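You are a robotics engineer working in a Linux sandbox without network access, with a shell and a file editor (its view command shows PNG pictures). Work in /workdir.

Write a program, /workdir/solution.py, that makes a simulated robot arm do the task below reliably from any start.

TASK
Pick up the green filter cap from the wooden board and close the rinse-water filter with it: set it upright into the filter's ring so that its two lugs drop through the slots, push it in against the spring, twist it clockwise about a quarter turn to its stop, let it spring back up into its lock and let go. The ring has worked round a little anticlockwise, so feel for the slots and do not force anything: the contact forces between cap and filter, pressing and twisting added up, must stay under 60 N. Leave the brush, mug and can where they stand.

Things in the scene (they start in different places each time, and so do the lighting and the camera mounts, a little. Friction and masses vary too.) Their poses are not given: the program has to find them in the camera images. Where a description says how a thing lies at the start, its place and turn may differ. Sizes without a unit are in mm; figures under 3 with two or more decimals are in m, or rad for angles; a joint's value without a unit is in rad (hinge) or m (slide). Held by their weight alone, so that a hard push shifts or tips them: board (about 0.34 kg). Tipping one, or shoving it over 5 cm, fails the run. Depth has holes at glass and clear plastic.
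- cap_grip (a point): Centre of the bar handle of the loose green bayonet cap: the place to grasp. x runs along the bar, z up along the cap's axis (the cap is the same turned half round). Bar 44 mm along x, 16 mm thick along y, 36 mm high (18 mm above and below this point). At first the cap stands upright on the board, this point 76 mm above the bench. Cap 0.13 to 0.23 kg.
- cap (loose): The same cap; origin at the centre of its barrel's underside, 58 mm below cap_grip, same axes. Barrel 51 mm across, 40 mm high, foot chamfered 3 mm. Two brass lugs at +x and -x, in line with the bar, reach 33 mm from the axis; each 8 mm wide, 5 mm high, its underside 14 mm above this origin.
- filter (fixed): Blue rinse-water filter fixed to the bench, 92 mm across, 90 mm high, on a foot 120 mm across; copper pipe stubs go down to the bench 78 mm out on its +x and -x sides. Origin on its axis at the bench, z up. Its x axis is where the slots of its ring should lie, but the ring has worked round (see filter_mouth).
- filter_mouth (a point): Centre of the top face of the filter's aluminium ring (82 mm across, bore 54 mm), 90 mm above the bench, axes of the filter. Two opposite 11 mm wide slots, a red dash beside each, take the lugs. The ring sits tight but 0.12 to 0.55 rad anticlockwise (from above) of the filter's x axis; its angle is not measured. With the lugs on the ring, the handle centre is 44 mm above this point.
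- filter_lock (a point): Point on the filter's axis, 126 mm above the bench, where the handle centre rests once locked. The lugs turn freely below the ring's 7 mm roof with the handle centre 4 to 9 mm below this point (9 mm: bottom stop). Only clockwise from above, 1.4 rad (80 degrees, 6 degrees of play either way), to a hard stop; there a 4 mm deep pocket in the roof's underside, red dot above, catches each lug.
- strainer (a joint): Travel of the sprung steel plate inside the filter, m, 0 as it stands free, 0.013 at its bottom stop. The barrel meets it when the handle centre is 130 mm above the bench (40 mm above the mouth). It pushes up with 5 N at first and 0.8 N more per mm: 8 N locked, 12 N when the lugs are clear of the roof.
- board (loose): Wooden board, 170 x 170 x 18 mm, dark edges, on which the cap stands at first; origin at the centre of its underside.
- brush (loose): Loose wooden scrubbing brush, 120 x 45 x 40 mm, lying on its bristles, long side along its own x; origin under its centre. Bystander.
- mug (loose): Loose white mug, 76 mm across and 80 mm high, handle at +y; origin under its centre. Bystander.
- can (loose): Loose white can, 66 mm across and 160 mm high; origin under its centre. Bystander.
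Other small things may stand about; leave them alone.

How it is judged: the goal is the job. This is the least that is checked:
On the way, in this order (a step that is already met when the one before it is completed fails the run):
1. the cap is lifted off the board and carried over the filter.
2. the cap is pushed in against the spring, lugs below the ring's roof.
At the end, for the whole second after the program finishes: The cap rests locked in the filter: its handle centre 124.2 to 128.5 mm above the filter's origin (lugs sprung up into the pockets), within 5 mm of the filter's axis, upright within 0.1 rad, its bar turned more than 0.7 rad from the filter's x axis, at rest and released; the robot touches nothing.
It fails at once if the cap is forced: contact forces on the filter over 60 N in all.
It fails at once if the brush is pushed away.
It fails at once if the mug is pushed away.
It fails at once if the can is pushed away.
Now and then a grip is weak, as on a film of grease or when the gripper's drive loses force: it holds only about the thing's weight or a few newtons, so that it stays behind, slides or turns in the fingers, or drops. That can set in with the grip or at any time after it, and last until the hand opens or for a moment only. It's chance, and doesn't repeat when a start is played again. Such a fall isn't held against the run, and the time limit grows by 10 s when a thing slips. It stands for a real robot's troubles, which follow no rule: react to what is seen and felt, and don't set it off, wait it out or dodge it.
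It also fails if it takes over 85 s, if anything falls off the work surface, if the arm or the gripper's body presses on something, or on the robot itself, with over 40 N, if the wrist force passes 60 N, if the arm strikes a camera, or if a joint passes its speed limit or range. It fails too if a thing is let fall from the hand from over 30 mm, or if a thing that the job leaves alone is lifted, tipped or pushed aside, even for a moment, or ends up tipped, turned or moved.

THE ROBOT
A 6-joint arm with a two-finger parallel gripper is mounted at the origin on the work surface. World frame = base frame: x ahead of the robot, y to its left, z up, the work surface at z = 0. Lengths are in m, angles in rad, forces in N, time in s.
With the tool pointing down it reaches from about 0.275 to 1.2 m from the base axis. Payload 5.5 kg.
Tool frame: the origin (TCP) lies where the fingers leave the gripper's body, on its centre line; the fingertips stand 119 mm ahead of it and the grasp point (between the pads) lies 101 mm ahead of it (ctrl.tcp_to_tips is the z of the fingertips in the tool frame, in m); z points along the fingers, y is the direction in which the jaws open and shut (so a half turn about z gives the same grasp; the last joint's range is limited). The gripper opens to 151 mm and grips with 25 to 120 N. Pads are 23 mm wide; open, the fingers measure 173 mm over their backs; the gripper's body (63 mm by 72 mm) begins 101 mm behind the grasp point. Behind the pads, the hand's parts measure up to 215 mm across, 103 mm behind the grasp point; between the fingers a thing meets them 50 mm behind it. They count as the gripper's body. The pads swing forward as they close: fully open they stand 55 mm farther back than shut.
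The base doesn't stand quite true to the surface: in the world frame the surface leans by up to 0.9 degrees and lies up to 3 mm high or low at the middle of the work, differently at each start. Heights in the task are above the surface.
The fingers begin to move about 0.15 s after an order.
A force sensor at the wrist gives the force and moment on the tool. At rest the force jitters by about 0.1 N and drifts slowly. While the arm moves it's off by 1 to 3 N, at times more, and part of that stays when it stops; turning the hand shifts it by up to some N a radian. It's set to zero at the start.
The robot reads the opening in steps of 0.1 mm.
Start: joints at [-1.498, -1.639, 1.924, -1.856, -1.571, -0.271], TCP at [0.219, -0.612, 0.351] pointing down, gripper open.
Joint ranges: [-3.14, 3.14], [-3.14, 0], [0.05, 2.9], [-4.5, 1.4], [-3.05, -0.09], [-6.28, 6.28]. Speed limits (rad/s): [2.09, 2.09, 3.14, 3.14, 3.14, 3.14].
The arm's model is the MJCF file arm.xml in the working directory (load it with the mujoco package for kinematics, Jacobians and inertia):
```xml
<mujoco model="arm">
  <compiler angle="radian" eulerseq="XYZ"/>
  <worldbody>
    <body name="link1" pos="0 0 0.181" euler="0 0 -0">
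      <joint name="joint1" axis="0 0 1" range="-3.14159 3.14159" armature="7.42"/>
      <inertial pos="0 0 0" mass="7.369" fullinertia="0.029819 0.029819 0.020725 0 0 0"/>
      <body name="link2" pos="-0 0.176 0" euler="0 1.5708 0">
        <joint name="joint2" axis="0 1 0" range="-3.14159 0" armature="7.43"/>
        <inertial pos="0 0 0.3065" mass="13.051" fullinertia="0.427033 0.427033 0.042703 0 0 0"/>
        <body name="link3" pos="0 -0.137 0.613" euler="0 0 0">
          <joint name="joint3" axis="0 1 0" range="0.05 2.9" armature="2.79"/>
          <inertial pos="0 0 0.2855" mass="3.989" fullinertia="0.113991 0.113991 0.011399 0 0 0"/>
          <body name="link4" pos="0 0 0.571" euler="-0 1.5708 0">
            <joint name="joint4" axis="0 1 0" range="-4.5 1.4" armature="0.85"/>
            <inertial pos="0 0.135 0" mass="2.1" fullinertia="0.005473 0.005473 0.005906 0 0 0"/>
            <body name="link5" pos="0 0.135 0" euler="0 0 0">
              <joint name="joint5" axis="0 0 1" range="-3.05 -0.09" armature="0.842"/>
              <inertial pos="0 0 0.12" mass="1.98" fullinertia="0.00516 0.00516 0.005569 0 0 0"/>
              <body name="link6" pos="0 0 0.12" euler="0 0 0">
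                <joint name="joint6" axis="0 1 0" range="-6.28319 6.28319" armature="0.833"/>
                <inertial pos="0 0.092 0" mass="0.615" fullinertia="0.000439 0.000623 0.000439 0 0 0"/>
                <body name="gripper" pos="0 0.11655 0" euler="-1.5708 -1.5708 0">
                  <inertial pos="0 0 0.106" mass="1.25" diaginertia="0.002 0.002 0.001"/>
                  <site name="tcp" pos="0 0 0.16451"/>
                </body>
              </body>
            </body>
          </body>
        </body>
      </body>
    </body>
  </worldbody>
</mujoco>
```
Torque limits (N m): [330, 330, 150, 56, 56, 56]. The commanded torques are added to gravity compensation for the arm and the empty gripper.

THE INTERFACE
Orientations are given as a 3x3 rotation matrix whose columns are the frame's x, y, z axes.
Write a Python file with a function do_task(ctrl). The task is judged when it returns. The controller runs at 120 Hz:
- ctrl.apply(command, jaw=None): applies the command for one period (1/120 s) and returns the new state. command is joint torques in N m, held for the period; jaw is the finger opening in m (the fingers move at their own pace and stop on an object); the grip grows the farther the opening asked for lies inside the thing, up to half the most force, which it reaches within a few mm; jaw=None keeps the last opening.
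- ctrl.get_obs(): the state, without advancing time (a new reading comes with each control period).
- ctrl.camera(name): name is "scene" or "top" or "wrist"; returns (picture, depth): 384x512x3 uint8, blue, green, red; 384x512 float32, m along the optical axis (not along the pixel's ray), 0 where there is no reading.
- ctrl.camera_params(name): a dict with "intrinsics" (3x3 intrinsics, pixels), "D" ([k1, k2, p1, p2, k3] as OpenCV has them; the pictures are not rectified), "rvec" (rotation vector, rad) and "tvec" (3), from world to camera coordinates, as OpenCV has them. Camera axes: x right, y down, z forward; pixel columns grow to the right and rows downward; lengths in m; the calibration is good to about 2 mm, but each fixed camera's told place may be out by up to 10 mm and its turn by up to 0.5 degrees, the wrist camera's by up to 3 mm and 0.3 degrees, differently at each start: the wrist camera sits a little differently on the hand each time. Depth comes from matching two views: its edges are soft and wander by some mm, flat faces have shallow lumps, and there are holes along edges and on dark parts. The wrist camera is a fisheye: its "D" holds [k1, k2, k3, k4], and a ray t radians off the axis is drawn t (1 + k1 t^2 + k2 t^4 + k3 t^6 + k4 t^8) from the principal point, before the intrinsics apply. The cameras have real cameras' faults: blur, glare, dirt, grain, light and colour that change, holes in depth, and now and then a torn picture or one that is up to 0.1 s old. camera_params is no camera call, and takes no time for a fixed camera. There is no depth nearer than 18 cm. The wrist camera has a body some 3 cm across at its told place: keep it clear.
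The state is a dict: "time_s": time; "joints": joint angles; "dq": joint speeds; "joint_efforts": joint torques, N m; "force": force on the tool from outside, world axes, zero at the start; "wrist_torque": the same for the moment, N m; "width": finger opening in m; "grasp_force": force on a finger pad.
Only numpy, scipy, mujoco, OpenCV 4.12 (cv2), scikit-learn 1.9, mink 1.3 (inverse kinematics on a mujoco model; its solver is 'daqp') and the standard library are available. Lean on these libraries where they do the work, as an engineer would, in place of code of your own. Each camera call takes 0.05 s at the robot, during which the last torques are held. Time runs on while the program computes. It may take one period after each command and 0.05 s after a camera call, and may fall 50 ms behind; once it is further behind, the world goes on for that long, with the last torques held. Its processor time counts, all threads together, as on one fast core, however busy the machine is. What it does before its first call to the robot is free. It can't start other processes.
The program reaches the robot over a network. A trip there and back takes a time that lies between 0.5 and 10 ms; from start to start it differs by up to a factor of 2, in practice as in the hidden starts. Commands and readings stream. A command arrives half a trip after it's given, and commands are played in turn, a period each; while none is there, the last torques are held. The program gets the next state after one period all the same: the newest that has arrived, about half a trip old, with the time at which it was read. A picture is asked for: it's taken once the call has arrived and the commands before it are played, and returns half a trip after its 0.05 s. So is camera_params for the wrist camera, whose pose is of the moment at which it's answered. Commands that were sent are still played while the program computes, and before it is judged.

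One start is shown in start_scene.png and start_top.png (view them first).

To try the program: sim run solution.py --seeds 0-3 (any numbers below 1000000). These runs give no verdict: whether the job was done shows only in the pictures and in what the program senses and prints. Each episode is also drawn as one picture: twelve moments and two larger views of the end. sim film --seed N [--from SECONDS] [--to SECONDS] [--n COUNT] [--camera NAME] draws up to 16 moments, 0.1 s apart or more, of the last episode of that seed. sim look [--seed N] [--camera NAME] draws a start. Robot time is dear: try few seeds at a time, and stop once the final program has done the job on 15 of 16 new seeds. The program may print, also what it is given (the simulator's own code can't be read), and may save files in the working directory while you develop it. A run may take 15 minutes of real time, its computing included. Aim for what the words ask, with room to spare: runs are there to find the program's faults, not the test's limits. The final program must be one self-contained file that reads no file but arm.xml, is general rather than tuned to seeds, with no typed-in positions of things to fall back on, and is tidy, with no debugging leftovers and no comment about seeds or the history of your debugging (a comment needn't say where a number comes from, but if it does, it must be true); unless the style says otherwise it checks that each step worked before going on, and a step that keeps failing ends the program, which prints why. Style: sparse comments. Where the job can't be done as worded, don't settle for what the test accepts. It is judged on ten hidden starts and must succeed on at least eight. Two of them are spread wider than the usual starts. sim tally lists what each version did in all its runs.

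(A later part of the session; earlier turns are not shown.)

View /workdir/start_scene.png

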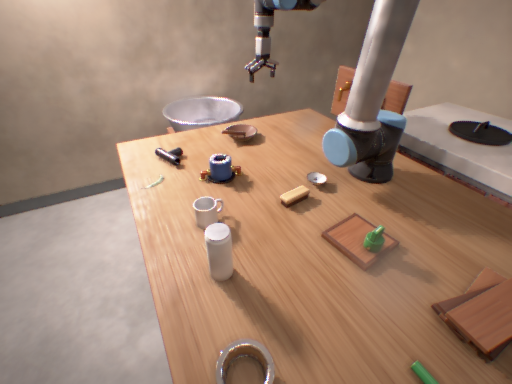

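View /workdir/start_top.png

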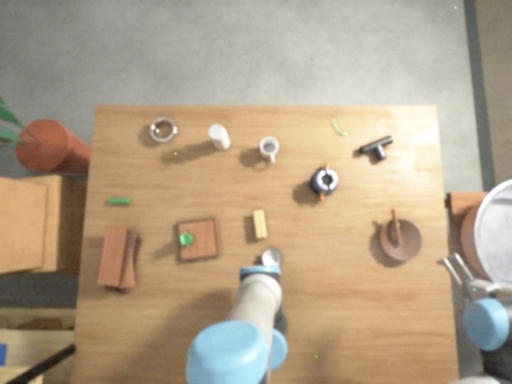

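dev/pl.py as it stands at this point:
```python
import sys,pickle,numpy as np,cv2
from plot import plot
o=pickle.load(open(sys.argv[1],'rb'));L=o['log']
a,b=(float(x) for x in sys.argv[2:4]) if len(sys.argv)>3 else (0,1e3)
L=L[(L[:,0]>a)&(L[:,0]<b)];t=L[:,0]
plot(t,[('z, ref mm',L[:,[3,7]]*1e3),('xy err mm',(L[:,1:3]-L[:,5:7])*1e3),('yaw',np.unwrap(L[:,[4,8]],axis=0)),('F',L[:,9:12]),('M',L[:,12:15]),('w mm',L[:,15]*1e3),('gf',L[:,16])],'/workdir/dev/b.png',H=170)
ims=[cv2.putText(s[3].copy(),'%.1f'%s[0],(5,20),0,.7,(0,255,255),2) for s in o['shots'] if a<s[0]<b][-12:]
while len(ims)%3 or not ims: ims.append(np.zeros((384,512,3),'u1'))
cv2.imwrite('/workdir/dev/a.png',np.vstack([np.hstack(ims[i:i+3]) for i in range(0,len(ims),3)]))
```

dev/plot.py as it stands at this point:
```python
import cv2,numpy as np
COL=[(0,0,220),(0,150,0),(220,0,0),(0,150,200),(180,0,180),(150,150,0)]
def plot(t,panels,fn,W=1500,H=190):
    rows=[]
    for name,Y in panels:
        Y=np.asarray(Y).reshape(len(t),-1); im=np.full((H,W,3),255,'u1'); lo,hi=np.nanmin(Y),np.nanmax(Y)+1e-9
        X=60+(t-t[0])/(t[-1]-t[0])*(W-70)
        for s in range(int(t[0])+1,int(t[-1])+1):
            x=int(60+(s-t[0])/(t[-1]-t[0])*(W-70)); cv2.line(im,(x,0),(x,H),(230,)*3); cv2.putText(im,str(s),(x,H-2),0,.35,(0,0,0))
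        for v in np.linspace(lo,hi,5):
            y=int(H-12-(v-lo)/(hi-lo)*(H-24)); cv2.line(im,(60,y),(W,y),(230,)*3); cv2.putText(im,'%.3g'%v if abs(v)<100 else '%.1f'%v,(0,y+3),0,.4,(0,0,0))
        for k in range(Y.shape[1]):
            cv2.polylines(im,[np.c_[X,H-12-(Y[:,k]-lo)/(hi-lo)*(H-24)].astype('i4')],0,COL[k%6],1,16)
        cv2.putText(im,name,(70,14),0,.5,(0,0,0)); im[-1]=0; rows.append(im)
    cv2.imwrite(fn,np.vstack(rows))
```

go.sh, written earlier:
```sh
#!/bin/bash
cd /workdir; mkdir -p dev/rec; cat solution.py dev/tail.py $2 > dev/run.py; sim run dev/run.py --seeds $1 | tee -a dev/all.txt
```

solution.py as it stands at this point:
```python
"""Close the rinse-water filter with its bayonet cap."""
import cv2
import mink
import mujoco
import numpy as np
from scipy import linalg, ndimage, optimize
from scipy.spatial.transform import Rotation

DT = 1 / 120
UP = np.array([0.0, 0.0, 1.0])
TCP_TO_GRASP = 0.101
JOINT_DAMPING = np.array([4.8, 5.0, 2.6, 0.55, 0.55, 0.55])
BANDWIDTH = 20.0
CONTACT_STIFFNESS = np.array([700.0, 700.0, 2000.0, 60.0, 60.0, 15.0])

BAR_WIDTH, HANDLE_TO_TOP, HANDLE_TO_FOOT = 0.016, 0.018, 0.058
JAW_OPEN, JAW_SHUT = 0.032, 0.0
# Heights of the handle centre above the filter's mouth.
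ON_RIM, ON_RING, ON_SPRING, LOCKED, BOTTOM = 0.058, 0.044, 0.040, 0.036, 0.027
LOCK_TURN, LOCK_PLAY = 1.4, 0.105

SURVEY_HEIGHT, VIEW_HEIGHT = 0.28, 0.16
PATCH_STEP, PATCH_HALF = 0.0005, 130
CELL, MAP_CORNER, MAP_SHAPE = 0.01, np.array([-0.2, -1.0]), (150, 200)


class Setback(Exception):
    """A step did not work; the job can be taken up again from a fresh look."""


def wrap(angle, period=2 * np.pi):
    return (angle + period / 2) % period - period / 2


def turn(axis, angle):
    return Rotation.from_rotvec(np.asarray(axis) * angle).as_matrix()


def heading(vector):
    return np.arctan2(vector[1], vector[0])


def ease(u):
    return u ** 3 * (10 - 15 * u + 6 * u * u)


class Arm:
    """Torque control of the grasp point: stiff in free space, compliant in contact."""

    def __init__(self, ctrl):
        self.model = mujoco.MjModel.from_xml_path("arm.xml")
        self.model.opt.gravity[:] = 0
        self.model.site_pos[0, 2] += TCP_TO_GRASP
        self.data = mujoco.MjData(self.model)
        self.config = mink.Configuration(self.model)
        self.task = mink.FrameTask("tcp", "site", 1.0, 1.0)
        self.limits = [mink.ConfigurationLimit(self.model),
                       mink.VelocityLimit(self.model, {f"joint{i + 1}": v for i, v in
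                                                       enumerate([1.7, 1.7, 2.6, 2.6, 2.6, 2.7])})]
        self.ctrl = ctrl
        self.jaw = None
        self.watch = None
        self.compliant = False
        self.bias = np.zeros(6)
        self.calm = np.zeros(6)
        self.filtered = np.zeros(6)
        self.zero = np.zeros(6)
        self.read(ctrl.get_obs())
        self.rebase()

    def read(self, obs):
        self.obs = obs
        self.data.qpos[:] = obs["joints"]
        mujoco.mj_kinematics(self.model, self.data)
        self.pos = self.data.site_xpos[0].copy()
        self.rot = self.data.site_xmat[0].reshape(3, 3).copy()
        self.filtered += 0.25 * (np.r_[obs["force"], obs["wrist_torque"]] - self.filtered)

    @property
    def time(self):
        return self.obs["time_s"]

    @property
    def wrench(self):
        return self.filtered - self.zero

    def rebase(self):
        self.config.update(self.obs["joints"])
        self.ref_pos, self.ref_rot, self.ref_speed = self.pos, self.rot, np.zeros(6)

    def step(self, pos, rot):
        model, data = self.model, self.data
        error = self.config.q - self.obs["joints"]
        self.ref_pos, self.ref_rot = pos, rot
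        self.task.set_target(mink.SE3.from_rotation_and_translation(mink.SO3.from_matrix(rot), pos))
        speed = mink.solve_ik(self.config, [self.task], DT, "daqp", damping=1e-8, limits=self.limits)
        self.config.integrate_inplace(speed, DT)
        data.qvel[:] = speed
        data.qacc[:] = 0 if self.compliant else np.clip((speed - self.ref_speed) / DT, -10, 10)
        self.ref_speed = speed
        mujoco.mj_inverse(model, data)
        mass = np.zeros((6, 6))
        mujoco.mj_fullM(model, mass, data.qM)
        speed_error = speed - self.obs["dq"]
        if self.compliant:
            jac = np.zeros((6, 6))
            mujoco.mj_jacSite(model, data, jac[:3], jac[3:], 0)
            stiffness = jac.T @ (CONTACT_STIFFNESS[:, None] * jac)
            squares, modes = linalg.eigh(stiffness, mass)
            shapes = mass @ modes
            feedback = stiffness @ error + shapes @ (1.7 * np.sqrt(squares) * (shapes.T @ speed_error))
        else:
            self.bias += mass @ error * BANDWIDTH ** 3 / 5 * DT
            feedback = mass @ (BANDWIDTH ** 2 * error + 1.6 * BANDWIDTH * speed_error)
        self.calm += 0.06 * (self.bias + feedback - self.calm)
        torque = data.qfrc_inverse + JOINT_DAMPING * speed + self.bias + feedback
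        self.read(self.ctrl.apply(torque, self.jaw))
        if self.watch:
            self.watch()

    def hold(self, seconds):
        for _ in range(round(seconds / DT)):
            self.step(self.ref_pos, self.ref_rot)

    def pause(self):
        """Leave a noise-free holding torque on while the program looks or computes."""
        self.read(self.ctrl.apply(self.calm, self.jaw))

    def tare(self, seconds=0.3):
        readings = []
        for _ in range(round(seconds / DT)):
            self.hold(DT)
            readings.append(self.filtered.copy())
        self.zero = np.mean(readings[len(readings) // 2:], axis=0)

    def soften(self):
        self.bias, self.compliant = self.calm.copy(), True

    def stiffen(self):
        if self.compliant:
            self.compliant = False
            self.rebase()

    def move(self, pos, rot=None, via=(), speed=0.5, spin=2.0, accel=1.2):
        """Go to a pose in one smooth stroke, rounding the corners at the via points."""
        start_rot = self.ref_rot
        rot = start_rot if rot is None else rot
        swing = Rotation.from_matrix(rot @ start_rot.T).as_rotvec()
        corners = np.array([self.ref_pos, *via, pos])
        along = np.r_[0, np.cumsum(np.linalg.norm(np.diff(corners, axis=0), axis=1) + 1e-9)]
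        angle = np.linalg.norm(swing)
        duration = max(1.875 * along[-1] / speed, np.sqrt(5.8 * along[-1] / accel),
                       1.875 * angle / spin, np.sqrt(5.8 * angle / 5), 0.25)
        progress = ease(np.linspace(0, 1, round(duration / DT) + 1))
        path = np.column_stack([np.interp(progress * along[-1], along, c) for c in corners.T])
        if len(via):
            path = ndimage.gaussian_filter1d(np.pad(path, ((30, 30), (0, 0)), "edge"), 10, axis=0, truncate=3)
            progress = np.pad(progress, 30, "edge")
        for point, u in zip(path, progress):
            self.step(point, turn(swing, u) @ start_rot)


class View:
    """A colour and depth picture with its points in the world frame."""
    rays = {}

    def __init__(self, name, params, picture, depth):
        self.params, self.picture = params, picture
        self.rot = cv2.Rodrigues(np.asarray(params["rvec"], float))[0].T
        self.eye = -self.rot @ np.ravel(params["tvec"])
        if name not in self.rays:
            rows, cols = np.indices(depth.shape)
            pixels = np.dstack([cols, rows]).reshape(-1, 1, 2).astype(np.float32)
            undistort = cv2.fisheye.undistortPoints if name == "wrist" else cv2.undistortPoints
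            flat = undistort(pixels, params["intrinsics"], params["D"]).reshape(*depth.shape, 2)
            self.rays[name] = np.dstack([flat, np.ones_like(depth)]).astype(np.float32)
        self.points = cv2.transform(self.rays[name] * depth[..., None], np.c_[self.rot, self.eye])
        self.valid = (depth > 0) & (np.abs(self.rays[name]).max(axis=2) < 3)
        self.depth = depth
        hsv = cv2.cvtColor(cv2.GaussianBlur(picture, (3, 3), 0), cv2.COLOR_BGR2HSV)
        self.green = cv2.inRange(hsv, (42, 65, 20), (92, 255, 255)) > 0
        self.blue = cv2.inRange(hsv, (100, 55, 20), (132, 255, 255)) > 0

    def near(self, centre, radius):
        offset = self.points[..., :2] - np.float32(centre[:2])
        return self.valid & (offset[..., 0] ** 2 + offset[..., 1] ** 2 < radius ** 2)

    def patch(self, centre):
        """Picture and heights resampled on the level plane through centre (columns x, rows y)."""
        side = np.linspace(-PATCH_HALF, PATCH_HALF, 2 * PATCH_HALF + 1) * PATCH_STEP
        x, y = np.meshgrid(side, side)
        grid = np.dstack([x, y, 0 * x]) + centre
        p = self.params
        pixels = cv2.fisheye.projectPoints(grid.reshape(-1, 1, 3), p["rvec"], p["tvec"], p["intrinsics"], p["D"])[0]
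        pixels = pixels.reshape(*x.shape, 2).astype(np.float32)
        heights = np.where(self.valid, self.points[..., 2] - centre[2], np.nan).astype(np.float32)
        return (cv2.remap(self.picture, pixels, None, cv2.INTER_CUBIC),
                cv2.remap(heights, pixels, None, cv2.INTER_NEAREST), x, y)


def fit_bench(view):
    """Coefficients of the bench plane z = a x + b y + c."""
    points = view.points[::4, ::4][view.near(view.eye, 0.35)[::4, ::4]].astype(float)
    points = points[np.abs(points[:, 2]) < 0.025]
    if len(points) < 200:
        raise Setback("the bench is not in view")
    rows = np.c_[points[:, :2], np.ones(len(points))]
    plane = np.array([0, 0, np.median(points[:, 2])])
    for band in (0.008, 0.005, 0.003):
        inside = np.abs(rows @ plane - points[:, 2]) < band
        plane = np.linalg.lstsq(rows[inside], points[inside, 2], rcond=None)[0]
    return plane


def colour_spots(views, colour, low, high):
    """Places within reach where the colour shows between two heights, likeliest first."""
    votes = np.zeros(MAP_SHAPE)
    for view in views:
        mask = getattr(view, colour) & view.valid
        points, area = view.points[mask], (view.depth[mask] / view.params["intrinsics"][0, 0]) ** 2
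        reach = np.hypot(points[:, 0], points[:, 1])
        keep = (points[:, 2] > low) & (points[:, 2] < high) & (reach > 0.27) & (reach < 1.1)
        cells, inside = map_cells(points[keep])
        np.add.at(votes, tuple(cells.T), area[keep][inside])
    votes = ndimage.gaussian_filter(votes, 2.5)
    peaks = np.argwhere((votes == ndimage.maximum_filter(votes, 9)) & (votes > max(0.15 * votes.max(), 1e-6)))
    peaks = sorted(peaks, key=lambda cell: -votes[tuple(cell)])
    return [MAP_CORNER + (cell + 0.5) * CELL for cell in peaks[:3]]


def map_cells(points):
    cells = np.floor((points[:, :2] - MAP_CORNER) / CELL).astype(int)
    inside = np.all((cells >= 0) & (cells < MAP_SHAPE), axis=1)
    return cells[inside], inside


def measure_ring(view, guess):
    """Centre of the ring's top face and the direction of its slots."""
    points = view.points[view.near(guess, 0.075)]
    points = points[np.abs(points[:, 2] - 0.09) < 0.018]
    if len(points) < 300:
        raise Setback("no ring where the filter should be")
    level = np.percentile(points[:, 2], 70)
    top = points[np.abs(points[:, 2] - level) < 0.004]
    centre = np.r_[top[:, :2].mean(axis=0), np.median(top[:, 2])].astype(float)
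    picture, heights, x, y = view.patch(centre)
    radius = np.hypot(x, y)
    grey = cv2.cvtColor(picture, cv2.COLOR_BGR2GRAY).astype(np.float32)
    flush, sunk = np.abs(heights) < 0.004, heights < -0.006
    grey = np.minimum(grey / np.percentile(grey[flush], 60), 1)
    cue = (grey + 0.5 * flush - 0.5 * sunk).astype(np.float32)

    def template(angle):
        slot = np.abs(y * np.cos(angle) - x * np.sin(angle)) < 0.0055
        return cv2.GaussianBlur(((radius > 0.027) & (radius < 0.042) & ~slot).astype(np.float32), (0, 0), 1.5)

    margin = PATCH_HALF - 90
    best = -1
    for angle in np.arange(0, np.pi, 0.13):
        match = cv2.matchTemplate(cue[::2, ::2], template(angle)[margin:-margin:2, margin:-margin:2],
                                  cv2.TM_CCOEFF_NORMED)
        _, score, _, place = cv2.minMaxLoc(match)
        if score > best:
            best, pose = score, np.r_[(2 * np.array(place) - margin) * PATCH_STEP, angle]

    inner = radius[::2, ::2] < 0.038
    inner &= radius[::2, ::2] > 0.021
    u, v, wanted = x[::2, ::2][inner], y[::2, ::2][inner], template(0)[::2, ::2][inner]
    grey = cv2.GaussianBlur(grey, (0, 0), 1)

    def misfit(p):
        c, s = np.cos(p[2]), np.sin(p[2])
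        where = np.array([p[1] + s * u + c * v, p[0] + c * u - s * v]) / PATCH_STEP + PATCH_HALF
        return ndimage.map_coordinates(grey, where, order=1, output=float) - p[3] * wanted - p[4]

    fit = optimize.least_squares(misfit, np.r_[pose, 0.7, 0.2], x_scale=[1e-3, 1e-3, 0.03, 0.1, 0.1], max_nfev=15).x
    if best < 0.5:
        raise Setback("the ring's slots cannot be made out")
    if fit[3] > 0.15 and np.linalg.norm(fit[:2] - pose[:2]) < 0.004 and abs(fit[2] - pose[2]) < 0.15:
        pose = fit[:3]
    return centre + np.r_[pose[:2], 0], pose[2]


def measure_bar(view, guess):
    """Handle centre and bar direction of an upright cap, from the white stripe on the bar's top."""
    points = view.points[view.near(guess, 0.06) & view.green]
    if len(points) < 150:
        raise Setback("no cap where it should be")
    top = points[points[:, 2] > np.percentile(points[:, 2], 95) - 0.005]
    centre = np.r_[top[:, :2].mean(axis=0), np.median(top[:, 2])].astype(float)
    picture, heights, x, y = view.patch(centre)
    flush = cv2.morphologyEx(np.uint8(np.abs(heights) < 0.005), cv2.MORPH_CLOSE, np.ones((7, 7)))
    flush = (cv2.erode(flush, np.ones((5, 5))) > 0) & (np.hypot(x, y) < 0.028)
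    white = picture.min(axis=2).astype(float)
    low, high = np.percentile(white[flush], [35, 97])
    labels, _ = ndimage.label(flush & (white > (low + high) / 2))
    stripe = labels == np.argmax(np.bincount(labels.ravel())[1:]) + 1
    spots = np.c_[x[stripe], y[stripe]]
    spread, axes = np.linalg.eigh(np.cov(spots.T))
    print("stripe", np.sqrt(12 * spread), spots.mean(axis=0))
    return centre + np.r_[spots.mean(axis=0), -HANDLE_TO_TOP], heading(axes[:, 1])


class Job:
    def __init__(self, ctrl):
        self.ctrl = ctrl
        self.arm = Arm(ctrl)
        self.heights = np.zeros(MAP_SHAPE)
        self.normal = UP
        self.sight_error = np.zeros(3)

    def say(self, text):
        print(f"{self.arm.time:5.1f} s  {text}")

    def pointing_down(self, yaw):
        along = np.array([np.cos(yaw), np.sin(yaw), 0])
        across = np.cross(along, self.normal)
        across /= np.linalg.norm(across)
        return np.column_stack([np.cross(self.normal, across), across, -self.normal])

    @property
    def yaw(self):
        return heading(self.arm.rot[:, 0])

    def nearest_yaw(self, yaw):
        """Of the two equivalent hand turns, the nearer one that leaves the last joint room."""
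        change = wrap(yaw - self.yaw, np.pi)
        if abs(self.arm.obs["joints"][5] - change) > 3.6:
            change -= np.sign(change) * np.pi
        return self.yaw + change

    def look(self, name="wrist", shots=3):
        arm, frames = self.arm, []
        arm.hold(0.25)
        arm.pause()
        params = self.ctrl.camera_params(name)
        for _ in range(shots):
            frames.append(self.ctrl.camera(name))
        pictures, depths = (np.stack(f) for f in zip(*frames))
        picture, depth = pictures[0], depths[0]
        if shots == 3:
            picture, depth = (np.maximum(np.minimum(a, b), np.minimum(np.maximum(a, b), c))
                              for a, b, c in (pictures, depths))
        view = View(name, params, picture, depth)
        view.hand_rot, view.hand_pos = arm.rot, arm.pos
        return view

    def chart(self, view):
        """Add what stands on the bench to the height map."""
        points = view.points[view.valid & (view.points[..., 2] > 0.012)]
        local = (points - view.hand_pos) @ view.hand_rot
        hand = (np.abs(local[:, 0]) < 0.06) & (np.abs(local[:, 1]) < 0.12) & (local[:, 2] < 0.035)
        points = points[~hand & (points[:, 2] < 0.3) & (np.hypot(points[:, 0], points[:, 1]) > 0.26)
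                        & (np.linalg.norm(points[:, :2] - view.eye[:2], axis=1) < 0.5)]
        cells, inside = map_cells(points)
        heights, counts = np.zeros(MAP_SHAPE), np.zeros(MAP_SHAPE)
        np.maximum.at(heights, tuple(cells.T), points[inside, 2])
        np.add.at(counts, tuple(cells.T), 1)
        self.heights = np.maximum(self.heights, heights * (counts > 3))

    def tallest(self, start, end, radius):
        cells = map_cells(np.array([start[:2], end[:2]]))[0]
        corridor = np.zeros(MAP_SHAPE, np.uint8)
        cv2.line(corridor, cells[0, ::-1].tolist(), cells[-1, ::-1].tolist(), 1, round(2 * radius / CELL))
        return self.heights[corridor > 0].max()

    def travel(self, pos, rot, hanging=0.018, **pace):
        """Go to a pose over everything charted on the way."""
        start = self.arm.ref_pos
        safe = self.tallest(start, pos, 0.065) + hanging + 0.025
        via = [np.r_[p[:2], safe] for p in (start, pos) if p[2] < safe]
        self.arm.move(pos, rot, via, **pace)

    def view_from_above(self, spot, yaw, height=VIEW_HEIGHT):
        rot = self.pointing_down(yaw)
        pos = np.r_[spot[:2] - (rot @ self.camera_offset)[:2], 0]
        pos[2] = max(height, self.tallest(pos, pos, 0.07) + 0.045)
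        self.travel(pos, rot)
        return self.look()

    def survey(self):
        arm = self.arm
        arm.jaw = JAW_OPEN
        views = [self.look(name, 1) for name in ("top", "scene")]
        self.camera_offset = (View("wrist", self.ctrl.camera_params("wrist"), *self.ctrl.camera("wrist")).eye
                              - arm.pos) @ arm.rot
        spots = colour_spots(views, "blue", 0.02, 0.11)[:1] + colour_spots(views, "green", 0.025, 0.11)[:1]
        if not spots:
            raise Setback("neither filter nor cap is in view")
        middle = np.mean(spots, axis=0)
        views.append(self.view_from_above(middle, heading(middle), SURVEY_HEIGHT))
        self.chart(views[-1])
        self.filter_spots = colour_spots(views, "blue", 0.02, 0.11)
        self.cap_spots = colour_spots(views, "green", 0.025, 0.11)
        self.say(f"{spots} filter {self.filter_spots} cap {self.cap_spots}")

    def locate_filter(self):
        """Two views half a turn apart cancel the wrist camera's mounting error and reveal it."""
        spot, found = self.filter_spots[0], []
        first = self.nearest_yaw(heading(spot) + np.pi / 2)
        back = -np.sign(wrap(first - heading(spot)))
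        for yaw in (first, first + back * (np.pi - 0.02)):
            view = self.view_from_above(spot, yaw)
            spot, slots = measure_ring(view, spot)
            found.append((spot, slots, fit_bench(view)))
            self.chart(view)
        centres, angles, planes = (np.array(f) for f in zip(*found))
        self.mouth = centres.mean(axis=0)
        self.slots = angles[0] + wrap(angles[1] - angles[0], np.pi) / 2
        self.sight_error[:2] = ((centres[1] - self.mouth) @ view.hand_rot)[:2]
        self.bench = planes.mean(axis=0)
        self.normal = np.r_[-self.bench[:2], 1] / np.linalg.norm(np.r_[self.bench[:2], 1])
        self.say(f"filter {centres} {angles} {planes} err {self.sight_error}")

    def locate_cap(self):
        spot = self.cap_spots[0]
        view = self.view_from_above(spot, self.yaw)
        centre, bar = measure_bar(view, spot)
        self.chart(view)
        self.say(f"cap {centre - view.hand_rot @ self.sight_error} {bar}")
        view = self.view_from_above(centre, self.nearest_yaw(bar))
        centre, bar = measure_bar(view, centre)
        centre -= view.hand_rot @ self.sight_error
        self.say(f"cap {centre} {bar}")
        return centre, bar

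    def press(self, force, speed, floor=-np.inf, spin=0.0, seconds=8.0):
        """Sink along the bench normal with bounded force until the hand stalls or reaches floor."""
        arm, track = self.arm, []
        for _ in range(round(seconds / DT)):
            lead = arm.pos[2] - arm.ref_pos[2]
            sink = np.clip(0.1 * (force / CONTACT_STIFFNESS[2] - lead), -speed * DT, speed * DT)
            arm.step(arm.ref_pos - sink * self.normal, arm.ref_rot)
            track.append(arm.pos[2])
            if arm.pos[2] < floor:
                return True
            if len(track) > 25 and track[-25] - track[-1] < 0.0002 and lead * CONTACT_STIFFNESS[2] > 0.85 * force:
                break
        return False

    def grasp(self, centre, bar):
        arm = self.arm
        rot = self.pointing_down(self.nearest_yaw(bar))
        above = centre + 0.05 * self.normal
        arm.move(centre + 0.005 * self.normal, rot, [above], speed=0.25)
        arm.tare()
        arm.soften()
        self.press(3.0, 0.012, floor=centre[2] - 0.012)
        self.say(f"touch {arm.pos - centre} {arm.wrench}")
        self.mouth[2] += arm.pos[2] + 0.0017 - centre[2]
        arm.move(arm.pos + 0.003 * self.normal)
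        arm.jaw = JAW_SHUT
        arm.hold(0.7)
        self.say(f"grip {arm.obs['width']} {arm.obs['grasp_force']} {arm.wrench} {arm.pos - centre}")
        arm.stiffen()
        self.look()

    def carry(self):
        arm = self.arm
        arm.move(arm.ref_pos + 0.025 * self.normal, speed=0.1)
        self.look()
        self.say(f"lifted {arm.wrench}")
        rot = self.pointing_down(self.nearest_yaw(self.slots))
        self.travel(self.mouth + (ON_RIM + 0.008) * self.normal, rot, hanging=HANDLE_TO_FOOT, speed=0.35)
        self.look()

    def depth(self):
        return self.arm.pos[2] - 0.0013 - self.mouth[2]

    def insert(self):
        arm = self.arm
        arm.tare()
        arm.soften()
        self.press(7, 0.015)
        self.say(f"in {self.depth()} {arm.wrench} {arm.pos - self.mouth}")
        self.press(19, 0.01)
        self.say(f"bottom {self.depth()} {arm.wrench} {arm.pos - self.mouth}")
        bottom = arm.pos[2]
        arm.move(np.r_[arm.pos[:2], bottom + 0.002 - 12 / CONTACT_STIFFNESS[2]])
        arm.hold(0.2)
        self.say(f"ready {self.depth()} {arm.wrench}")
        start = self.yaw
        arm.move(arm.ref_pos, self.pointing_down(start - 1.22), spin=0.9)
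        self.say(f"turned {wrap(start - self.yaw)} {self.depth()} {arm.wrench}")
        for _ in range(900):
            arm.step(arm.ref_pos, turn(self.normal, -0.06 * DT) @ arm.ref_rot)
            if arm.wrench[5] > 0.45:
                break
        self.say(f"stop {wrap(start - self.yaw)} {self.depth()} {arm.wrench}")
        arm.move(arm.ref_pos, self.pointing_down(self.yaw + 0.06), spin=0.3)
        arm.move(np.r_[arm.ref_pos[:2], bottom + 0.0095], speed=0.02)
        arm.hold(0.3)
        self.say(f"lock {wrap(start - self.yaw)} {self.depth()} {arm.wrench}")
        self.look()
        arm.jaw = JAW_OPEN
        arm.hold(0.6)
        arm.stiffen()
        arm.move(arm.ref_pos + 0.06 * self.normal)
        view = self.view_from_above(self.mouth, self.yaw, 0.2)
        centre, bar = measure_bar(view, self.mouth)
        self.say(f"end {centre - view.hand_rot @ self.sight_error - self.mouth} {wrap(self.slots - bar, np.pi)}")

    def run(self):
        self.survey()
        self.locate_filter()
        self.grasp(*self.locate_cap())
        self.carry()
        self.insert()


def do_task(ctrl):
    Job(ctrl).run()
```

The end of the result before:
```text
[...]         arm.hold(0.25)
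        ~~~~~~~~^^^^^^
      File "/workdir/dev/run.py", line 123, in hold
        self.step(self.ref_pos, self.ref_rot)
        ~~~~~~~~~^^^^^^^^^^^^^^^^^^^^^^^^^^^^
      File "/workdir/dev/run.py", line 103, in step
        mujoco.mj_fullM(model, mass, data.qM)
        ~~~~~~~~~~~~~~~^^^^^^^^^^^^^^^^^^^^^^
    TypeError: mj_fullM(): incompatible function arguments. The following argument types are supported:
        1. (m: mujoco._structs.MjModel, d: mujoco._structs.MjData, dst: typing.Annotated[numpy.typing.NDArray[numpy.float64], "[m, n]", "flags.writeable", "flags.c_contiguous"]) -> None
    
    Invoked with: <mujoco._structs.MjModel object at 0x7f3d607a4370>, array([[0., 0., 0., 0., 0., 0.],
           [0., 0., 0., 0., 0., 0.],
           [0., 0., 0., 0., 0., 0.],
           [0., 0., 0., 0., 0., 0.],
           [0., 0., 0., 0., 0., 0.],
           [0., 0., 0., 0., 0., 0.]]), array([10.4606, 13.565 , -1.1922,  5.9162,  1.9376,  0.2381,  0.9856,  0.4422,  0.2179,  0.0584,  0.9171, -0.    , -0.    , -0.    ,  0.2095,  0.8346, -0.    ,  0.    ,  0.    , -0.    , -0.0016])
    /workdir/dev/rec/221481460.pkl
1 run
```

```bash
cd /workdir; sed -i 's/mj_fullM(model, mass, data.qM)/mj_fullM(model, data, mass)/' solution.py; dev/go.sh 1; python dev/pl.py $(ls -t dev/rec/* | head -1)
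```

View /workdir/dev/a.png

View /workdir/dev/b.png

```text
seed 1: stopped at 14.30 s: the force at the wrist passed 60 N (14.3 s)
  peaks (forces smoothed over 0.04 s; joint_speed as a share of its limit): {'wrist_N': 63.73, 'joint_speed': 0.84}
  printed:
      3.8 s  [array([ 0.545, -0.095]), array([0.665, 0.215])] filter [array([ 0.545, -0.095])] cap [array([0.655, 0.205])]
      9.9 s  filter [[ 0.5355 -0.1354  0.0891]
     [ 0.5402 -0.1327  0.0892]] [0.9083 0.9114] [[-0.0154 -0.0023  0.0072]
     [-0.0099  0.0007  0.0047]] err [-0.0017 -0.0021  0.    ]
    stripe [0.0033 0.03  ] [-0.0013  0.0002]
     11.7 s  cap [0.6606 0.199  0.0733] -2.486728750402672
    stripe [0.0021 0.0055] [0.0094 0.0106]
     13.6 s  cap [0.6808 0.2055 0.0896] 0.8976202738800189
    /workdir/dev/rec/221514677.pkl
seed 1 drawn, picture: /workdir/pics/film_6_1.png
1 run
```

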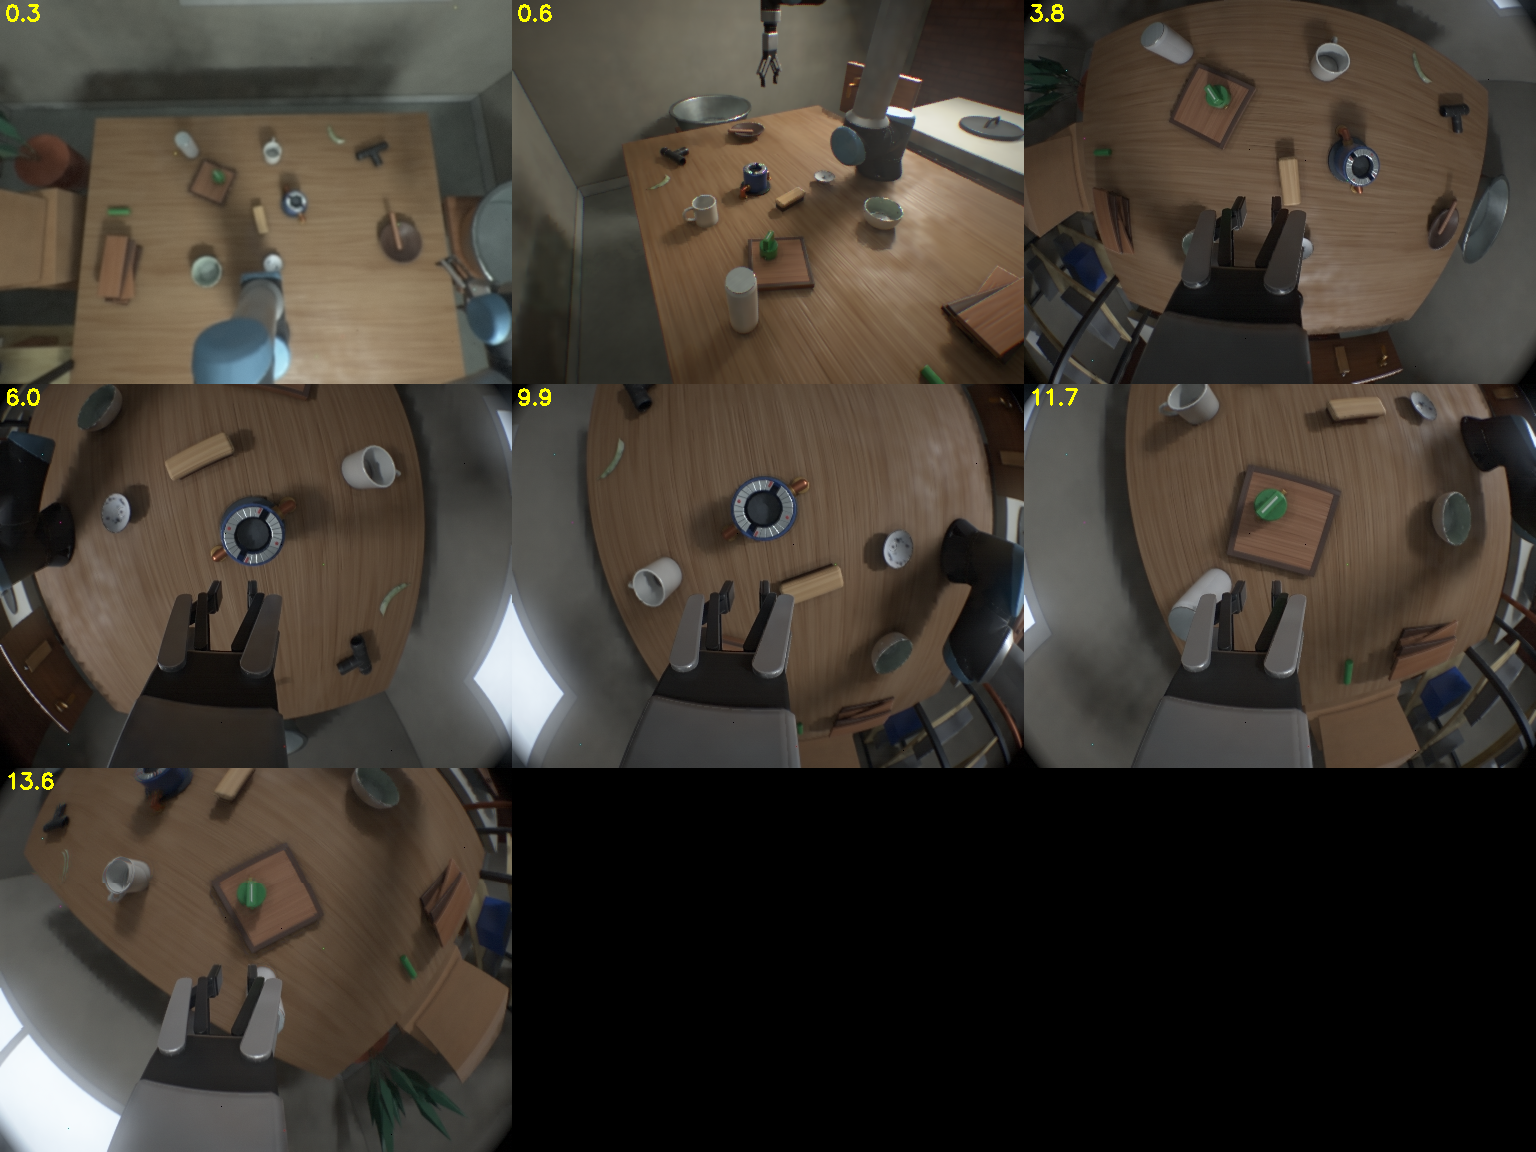

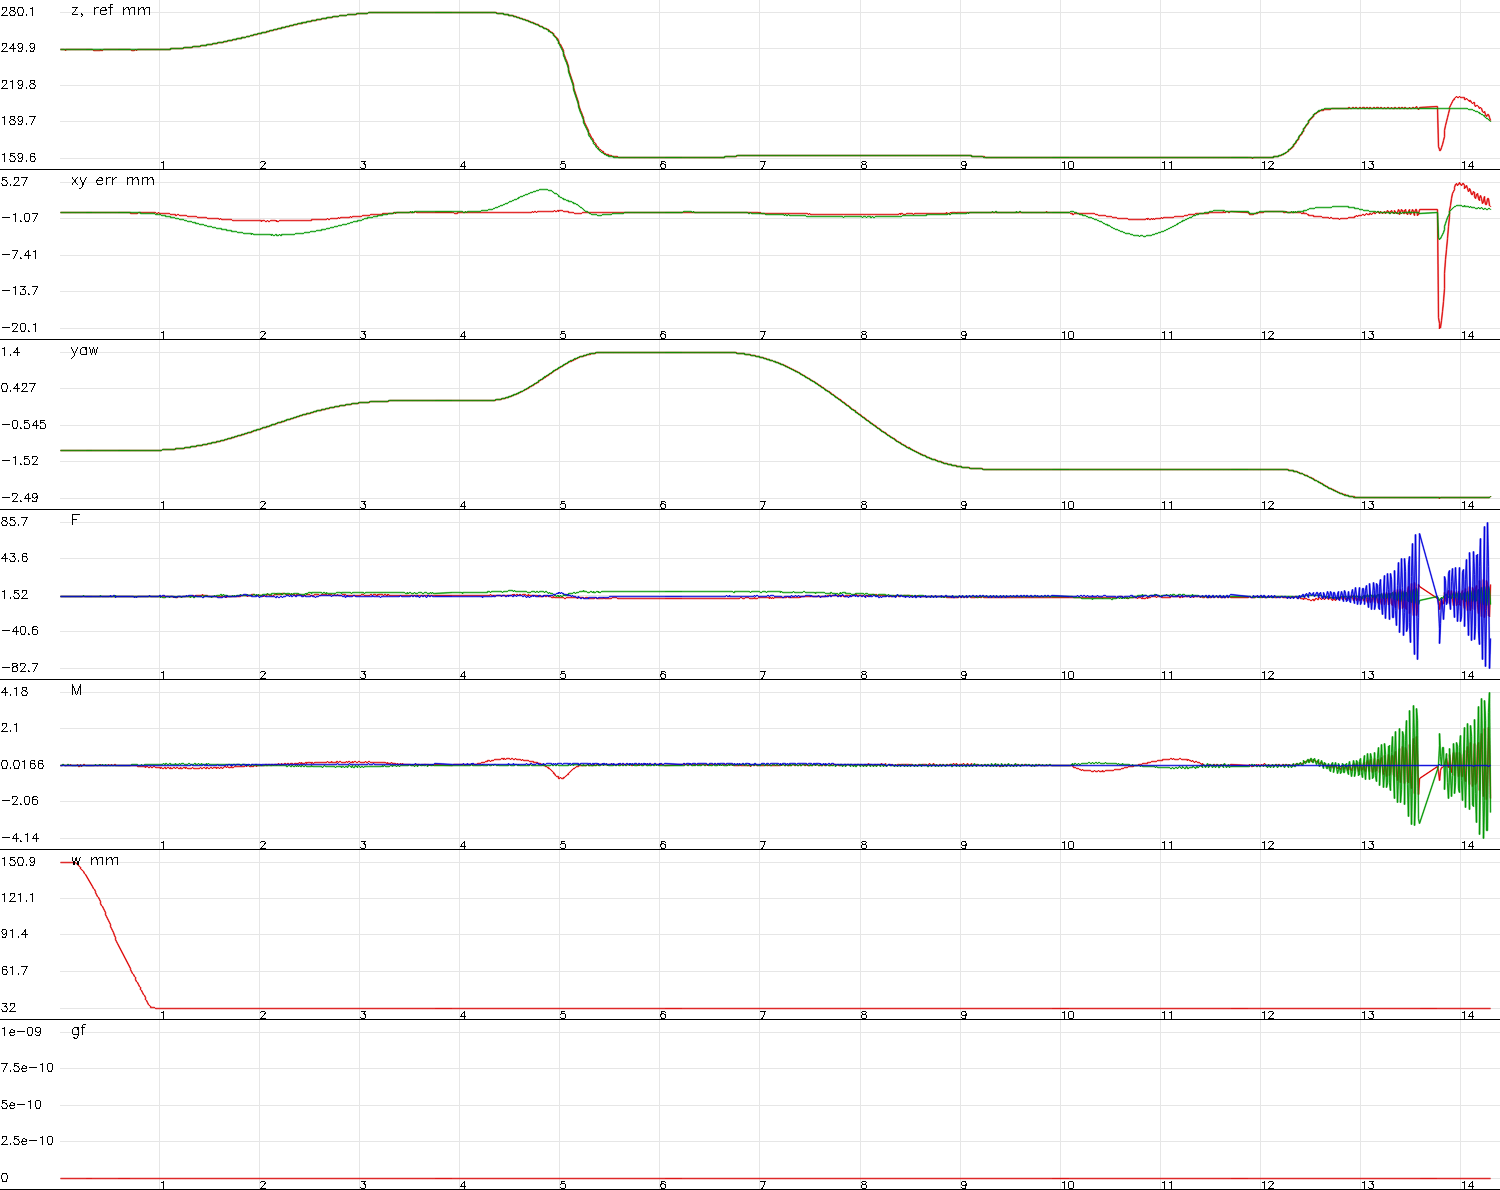

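```bash
cd /workdir; cat > dev/osc.py <<'E'
import pickle,glob,numpy as np,mujoco
from plot import plot
np.set_printoptions(precision=4,suppress=True,linewidth=180)
o=pickle.load(open('dev/rec/221514677.pkl','rb'));L=o['log'];L=L[(L[:,0]>13.05)&(L[:,0]<13.55)]
t=L[:,0];q=L[:,18:24];print(q.mean(0),np.diff(t).round(4)[:10])
w=np.hanning(len(t))[:,None];F=np.fft.rfft((np.c_[q*1e3,L[:,11]]-np.c_[q*1e3,L[:,11]].mean(0))*w,1024,axis=0);f=np.fft.rfftfreq(1024,1/120);k=np.argmax(abs(F[:,6]));print(f[k],abs(F[k])*4/len(t),np.angle(F[k]/F[k,6]))
m=mujoco.MjModel.from_xml_path('arm.xml');d=mujoco.MjData(m);d.qpos[:]=q.mean(0);mujoco.mj_forward(m,d);M=np.zeros((6,6));mujoco.mj_fullM(m,d,M);print(M)
J=np.zeros((3,6));mujoco.mj_jacSite(m,d,J,None,0);print(J, (J@F[k,:6])*4/len(t)*1e-3*(2*np.pi*f[k])**2)
E
python dev/osc.py
cat > dev/probe2.py <<'E'

def do_task(ctrl):
    import pickle
    global BANDWIDTH
    BANDWIDTH=8.
    class C:
        ex=np.zeros(6); log=[]
        def get_obs(s): return ctrl.get_obs()
        def apply(s,tau,jaw=None):
            o=ctrl.apply(tau+s.ex,jaw); s.log.append(np.r_[o['time_s'],tau+s.ex,o['joints'],o['dq'],s.ex,o['force']]); return o
    c=C(); j=Job(c); a=j.arm; rng=np.random.default_rng(0); a.jaw=.03
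    a.move(np.array([.7,-.3,.28]),j.pointing_down(-.5)); a.hold(.5); c.log.clear()
    for i in range(1200):
        c.ex=rng.choice([-1,1],6)*np.array([5,5,2.5,.6,.6,.4]); a.hold(DT)
    pickle.dump(np.array(c.log),open('/workdir/dev/id.pkl','wb'))
E
cat solution.py dev/probe2.py > dev/run2.py; sim run dev/run2.py --seeds 1
```

```text
[ 0.0887 -1.3769  1.7312 -1.9124 -1.5705  2.5757] [0.0084 0.0083 0.0083 0.0084 0.0083 0.0083 0.0084 0.0083 0.0083 0.0084]
28.359375 [ 0.0642  0.3656  0.3421  0.186   0.0153  0.0026 31.3228] [-1.1383 -2.974  -2.148  -2.137  -1.6871 -1.0225  0.    ]
[[12.0335 -1.1271  0.2796  0.0593  0.258  -0.0016]
 [-1.1271 14.7641  2.5428  0.297  -0.0001  0.    ]
 [ 0.2796  2.5428  5.9276  0.4478 -0.0001  0.    ]
 [ 0.0593  0.297   0.4478  0.9856 -0.      0.    ]
 [ 0.258  -0.0001 -0.0001 -0.      0.9171  0.    ]
 [-0.0016  0.      0.      0.      0.      0.8346]]
[[-0.2416  0.1204 -0.4788 -0.2814 -0.0249  0.    ]
 [ 0.7516  0.0107 -0.0426 -0.025   0.28    0.    ]
 [ 0.     -0.7701 -0.652  -0.1164  0.0001 -0.    ]] [-0.0766 +6.3596j  1.1439 -0.6779j  9.4335+12.0535j]
seed 1: ran (13.97 s)
  peaks (forces smoothed over 0.04 s; joint_speed as a share of its limit): {'wrist_N': 2.73, 'joint_speed': 0.38}
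seed 1 drawn, picture: /workdir/pics/film_7_1.png
1 run
```

```bash
cd /workdir; cat > dev/idn.py <<'E'
import pickle,numpy as np,mujoco
from scipy import signal
from plot import plot
L=pickle.load(open('dev/id.pkl','rb'));tau=L[:,1:7];q=L[:,7:13];dq=L[:,13:19];ex=L[:,19:25]
m=mujoco.MjModel.from_xml_path('arm.xml');d=mujoco.MjData(m);d.qpos[:]=q.mean(0);mujoco.mj_forward(m,d);M=np.zeros((6,6));mujoco.mj_fullM(m,d,M)
n=30;N=len(L)
X=np.hstack([tau[n-k:N-k] for k in range(n)])
f=np.linspace(2,59,200);w=2*np.pi*f
acc=np.diff(dq,axis=0,prepend=dq[:1])*120
H=np.linalg.lstsq(np.c_[X,np.ones(len(X))],acc[n:],rcond=None)[0][:-1].reshape(n,6,6)
G=np.einsum('fk,kij->fji',np.exp(-1j*np.outer(w,np.arange(n))/120),H)@M
D=np.array([G[:,i,i] for i in range(6)]).T
dd=np.diff(q,axis=0,prepend=q[:1])*120
plot(f,[('mag',abs(D)),('phase',np.unwrap(np.angle(D),axis=0)),],'dev/b.png',H=400)
print((np.einsum('kij,il->kjl',H,M)[:8][:,range(6),range(6)]).round(2))
print(np.std(dd[1:]-(dq[1:]+dq[:-1])/2,axis=0))
E
python dev/idn.py
```

View /workdir/dev/b.png

```text
[[-0.01  0.01 -0.02  0.01 -0.01  0.02]
 [ 1.29  1.6   1.64  1.04  1.03  1.01]
 [-0.53 -1.   -1.13 -0.08 -0.01 -0.02]
 [-0.02 -0.18 -0.04 -0.   -0.02  0.01]
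 [ 0.34  0.58  0.69  0.05  0.02 -0.01]
 [ 0.07  0.42  0.21 -0.   -0.02 -0.02]
 [-0.15 -0.16 -0.3  -0.03  0.    0.01]
 [-0.13 -0.43 -0.24 -0.    0.   -0.02]]
[0.00533246 0.00688322 0.007824   0.00551798 0.00415666 0.00399884]
```

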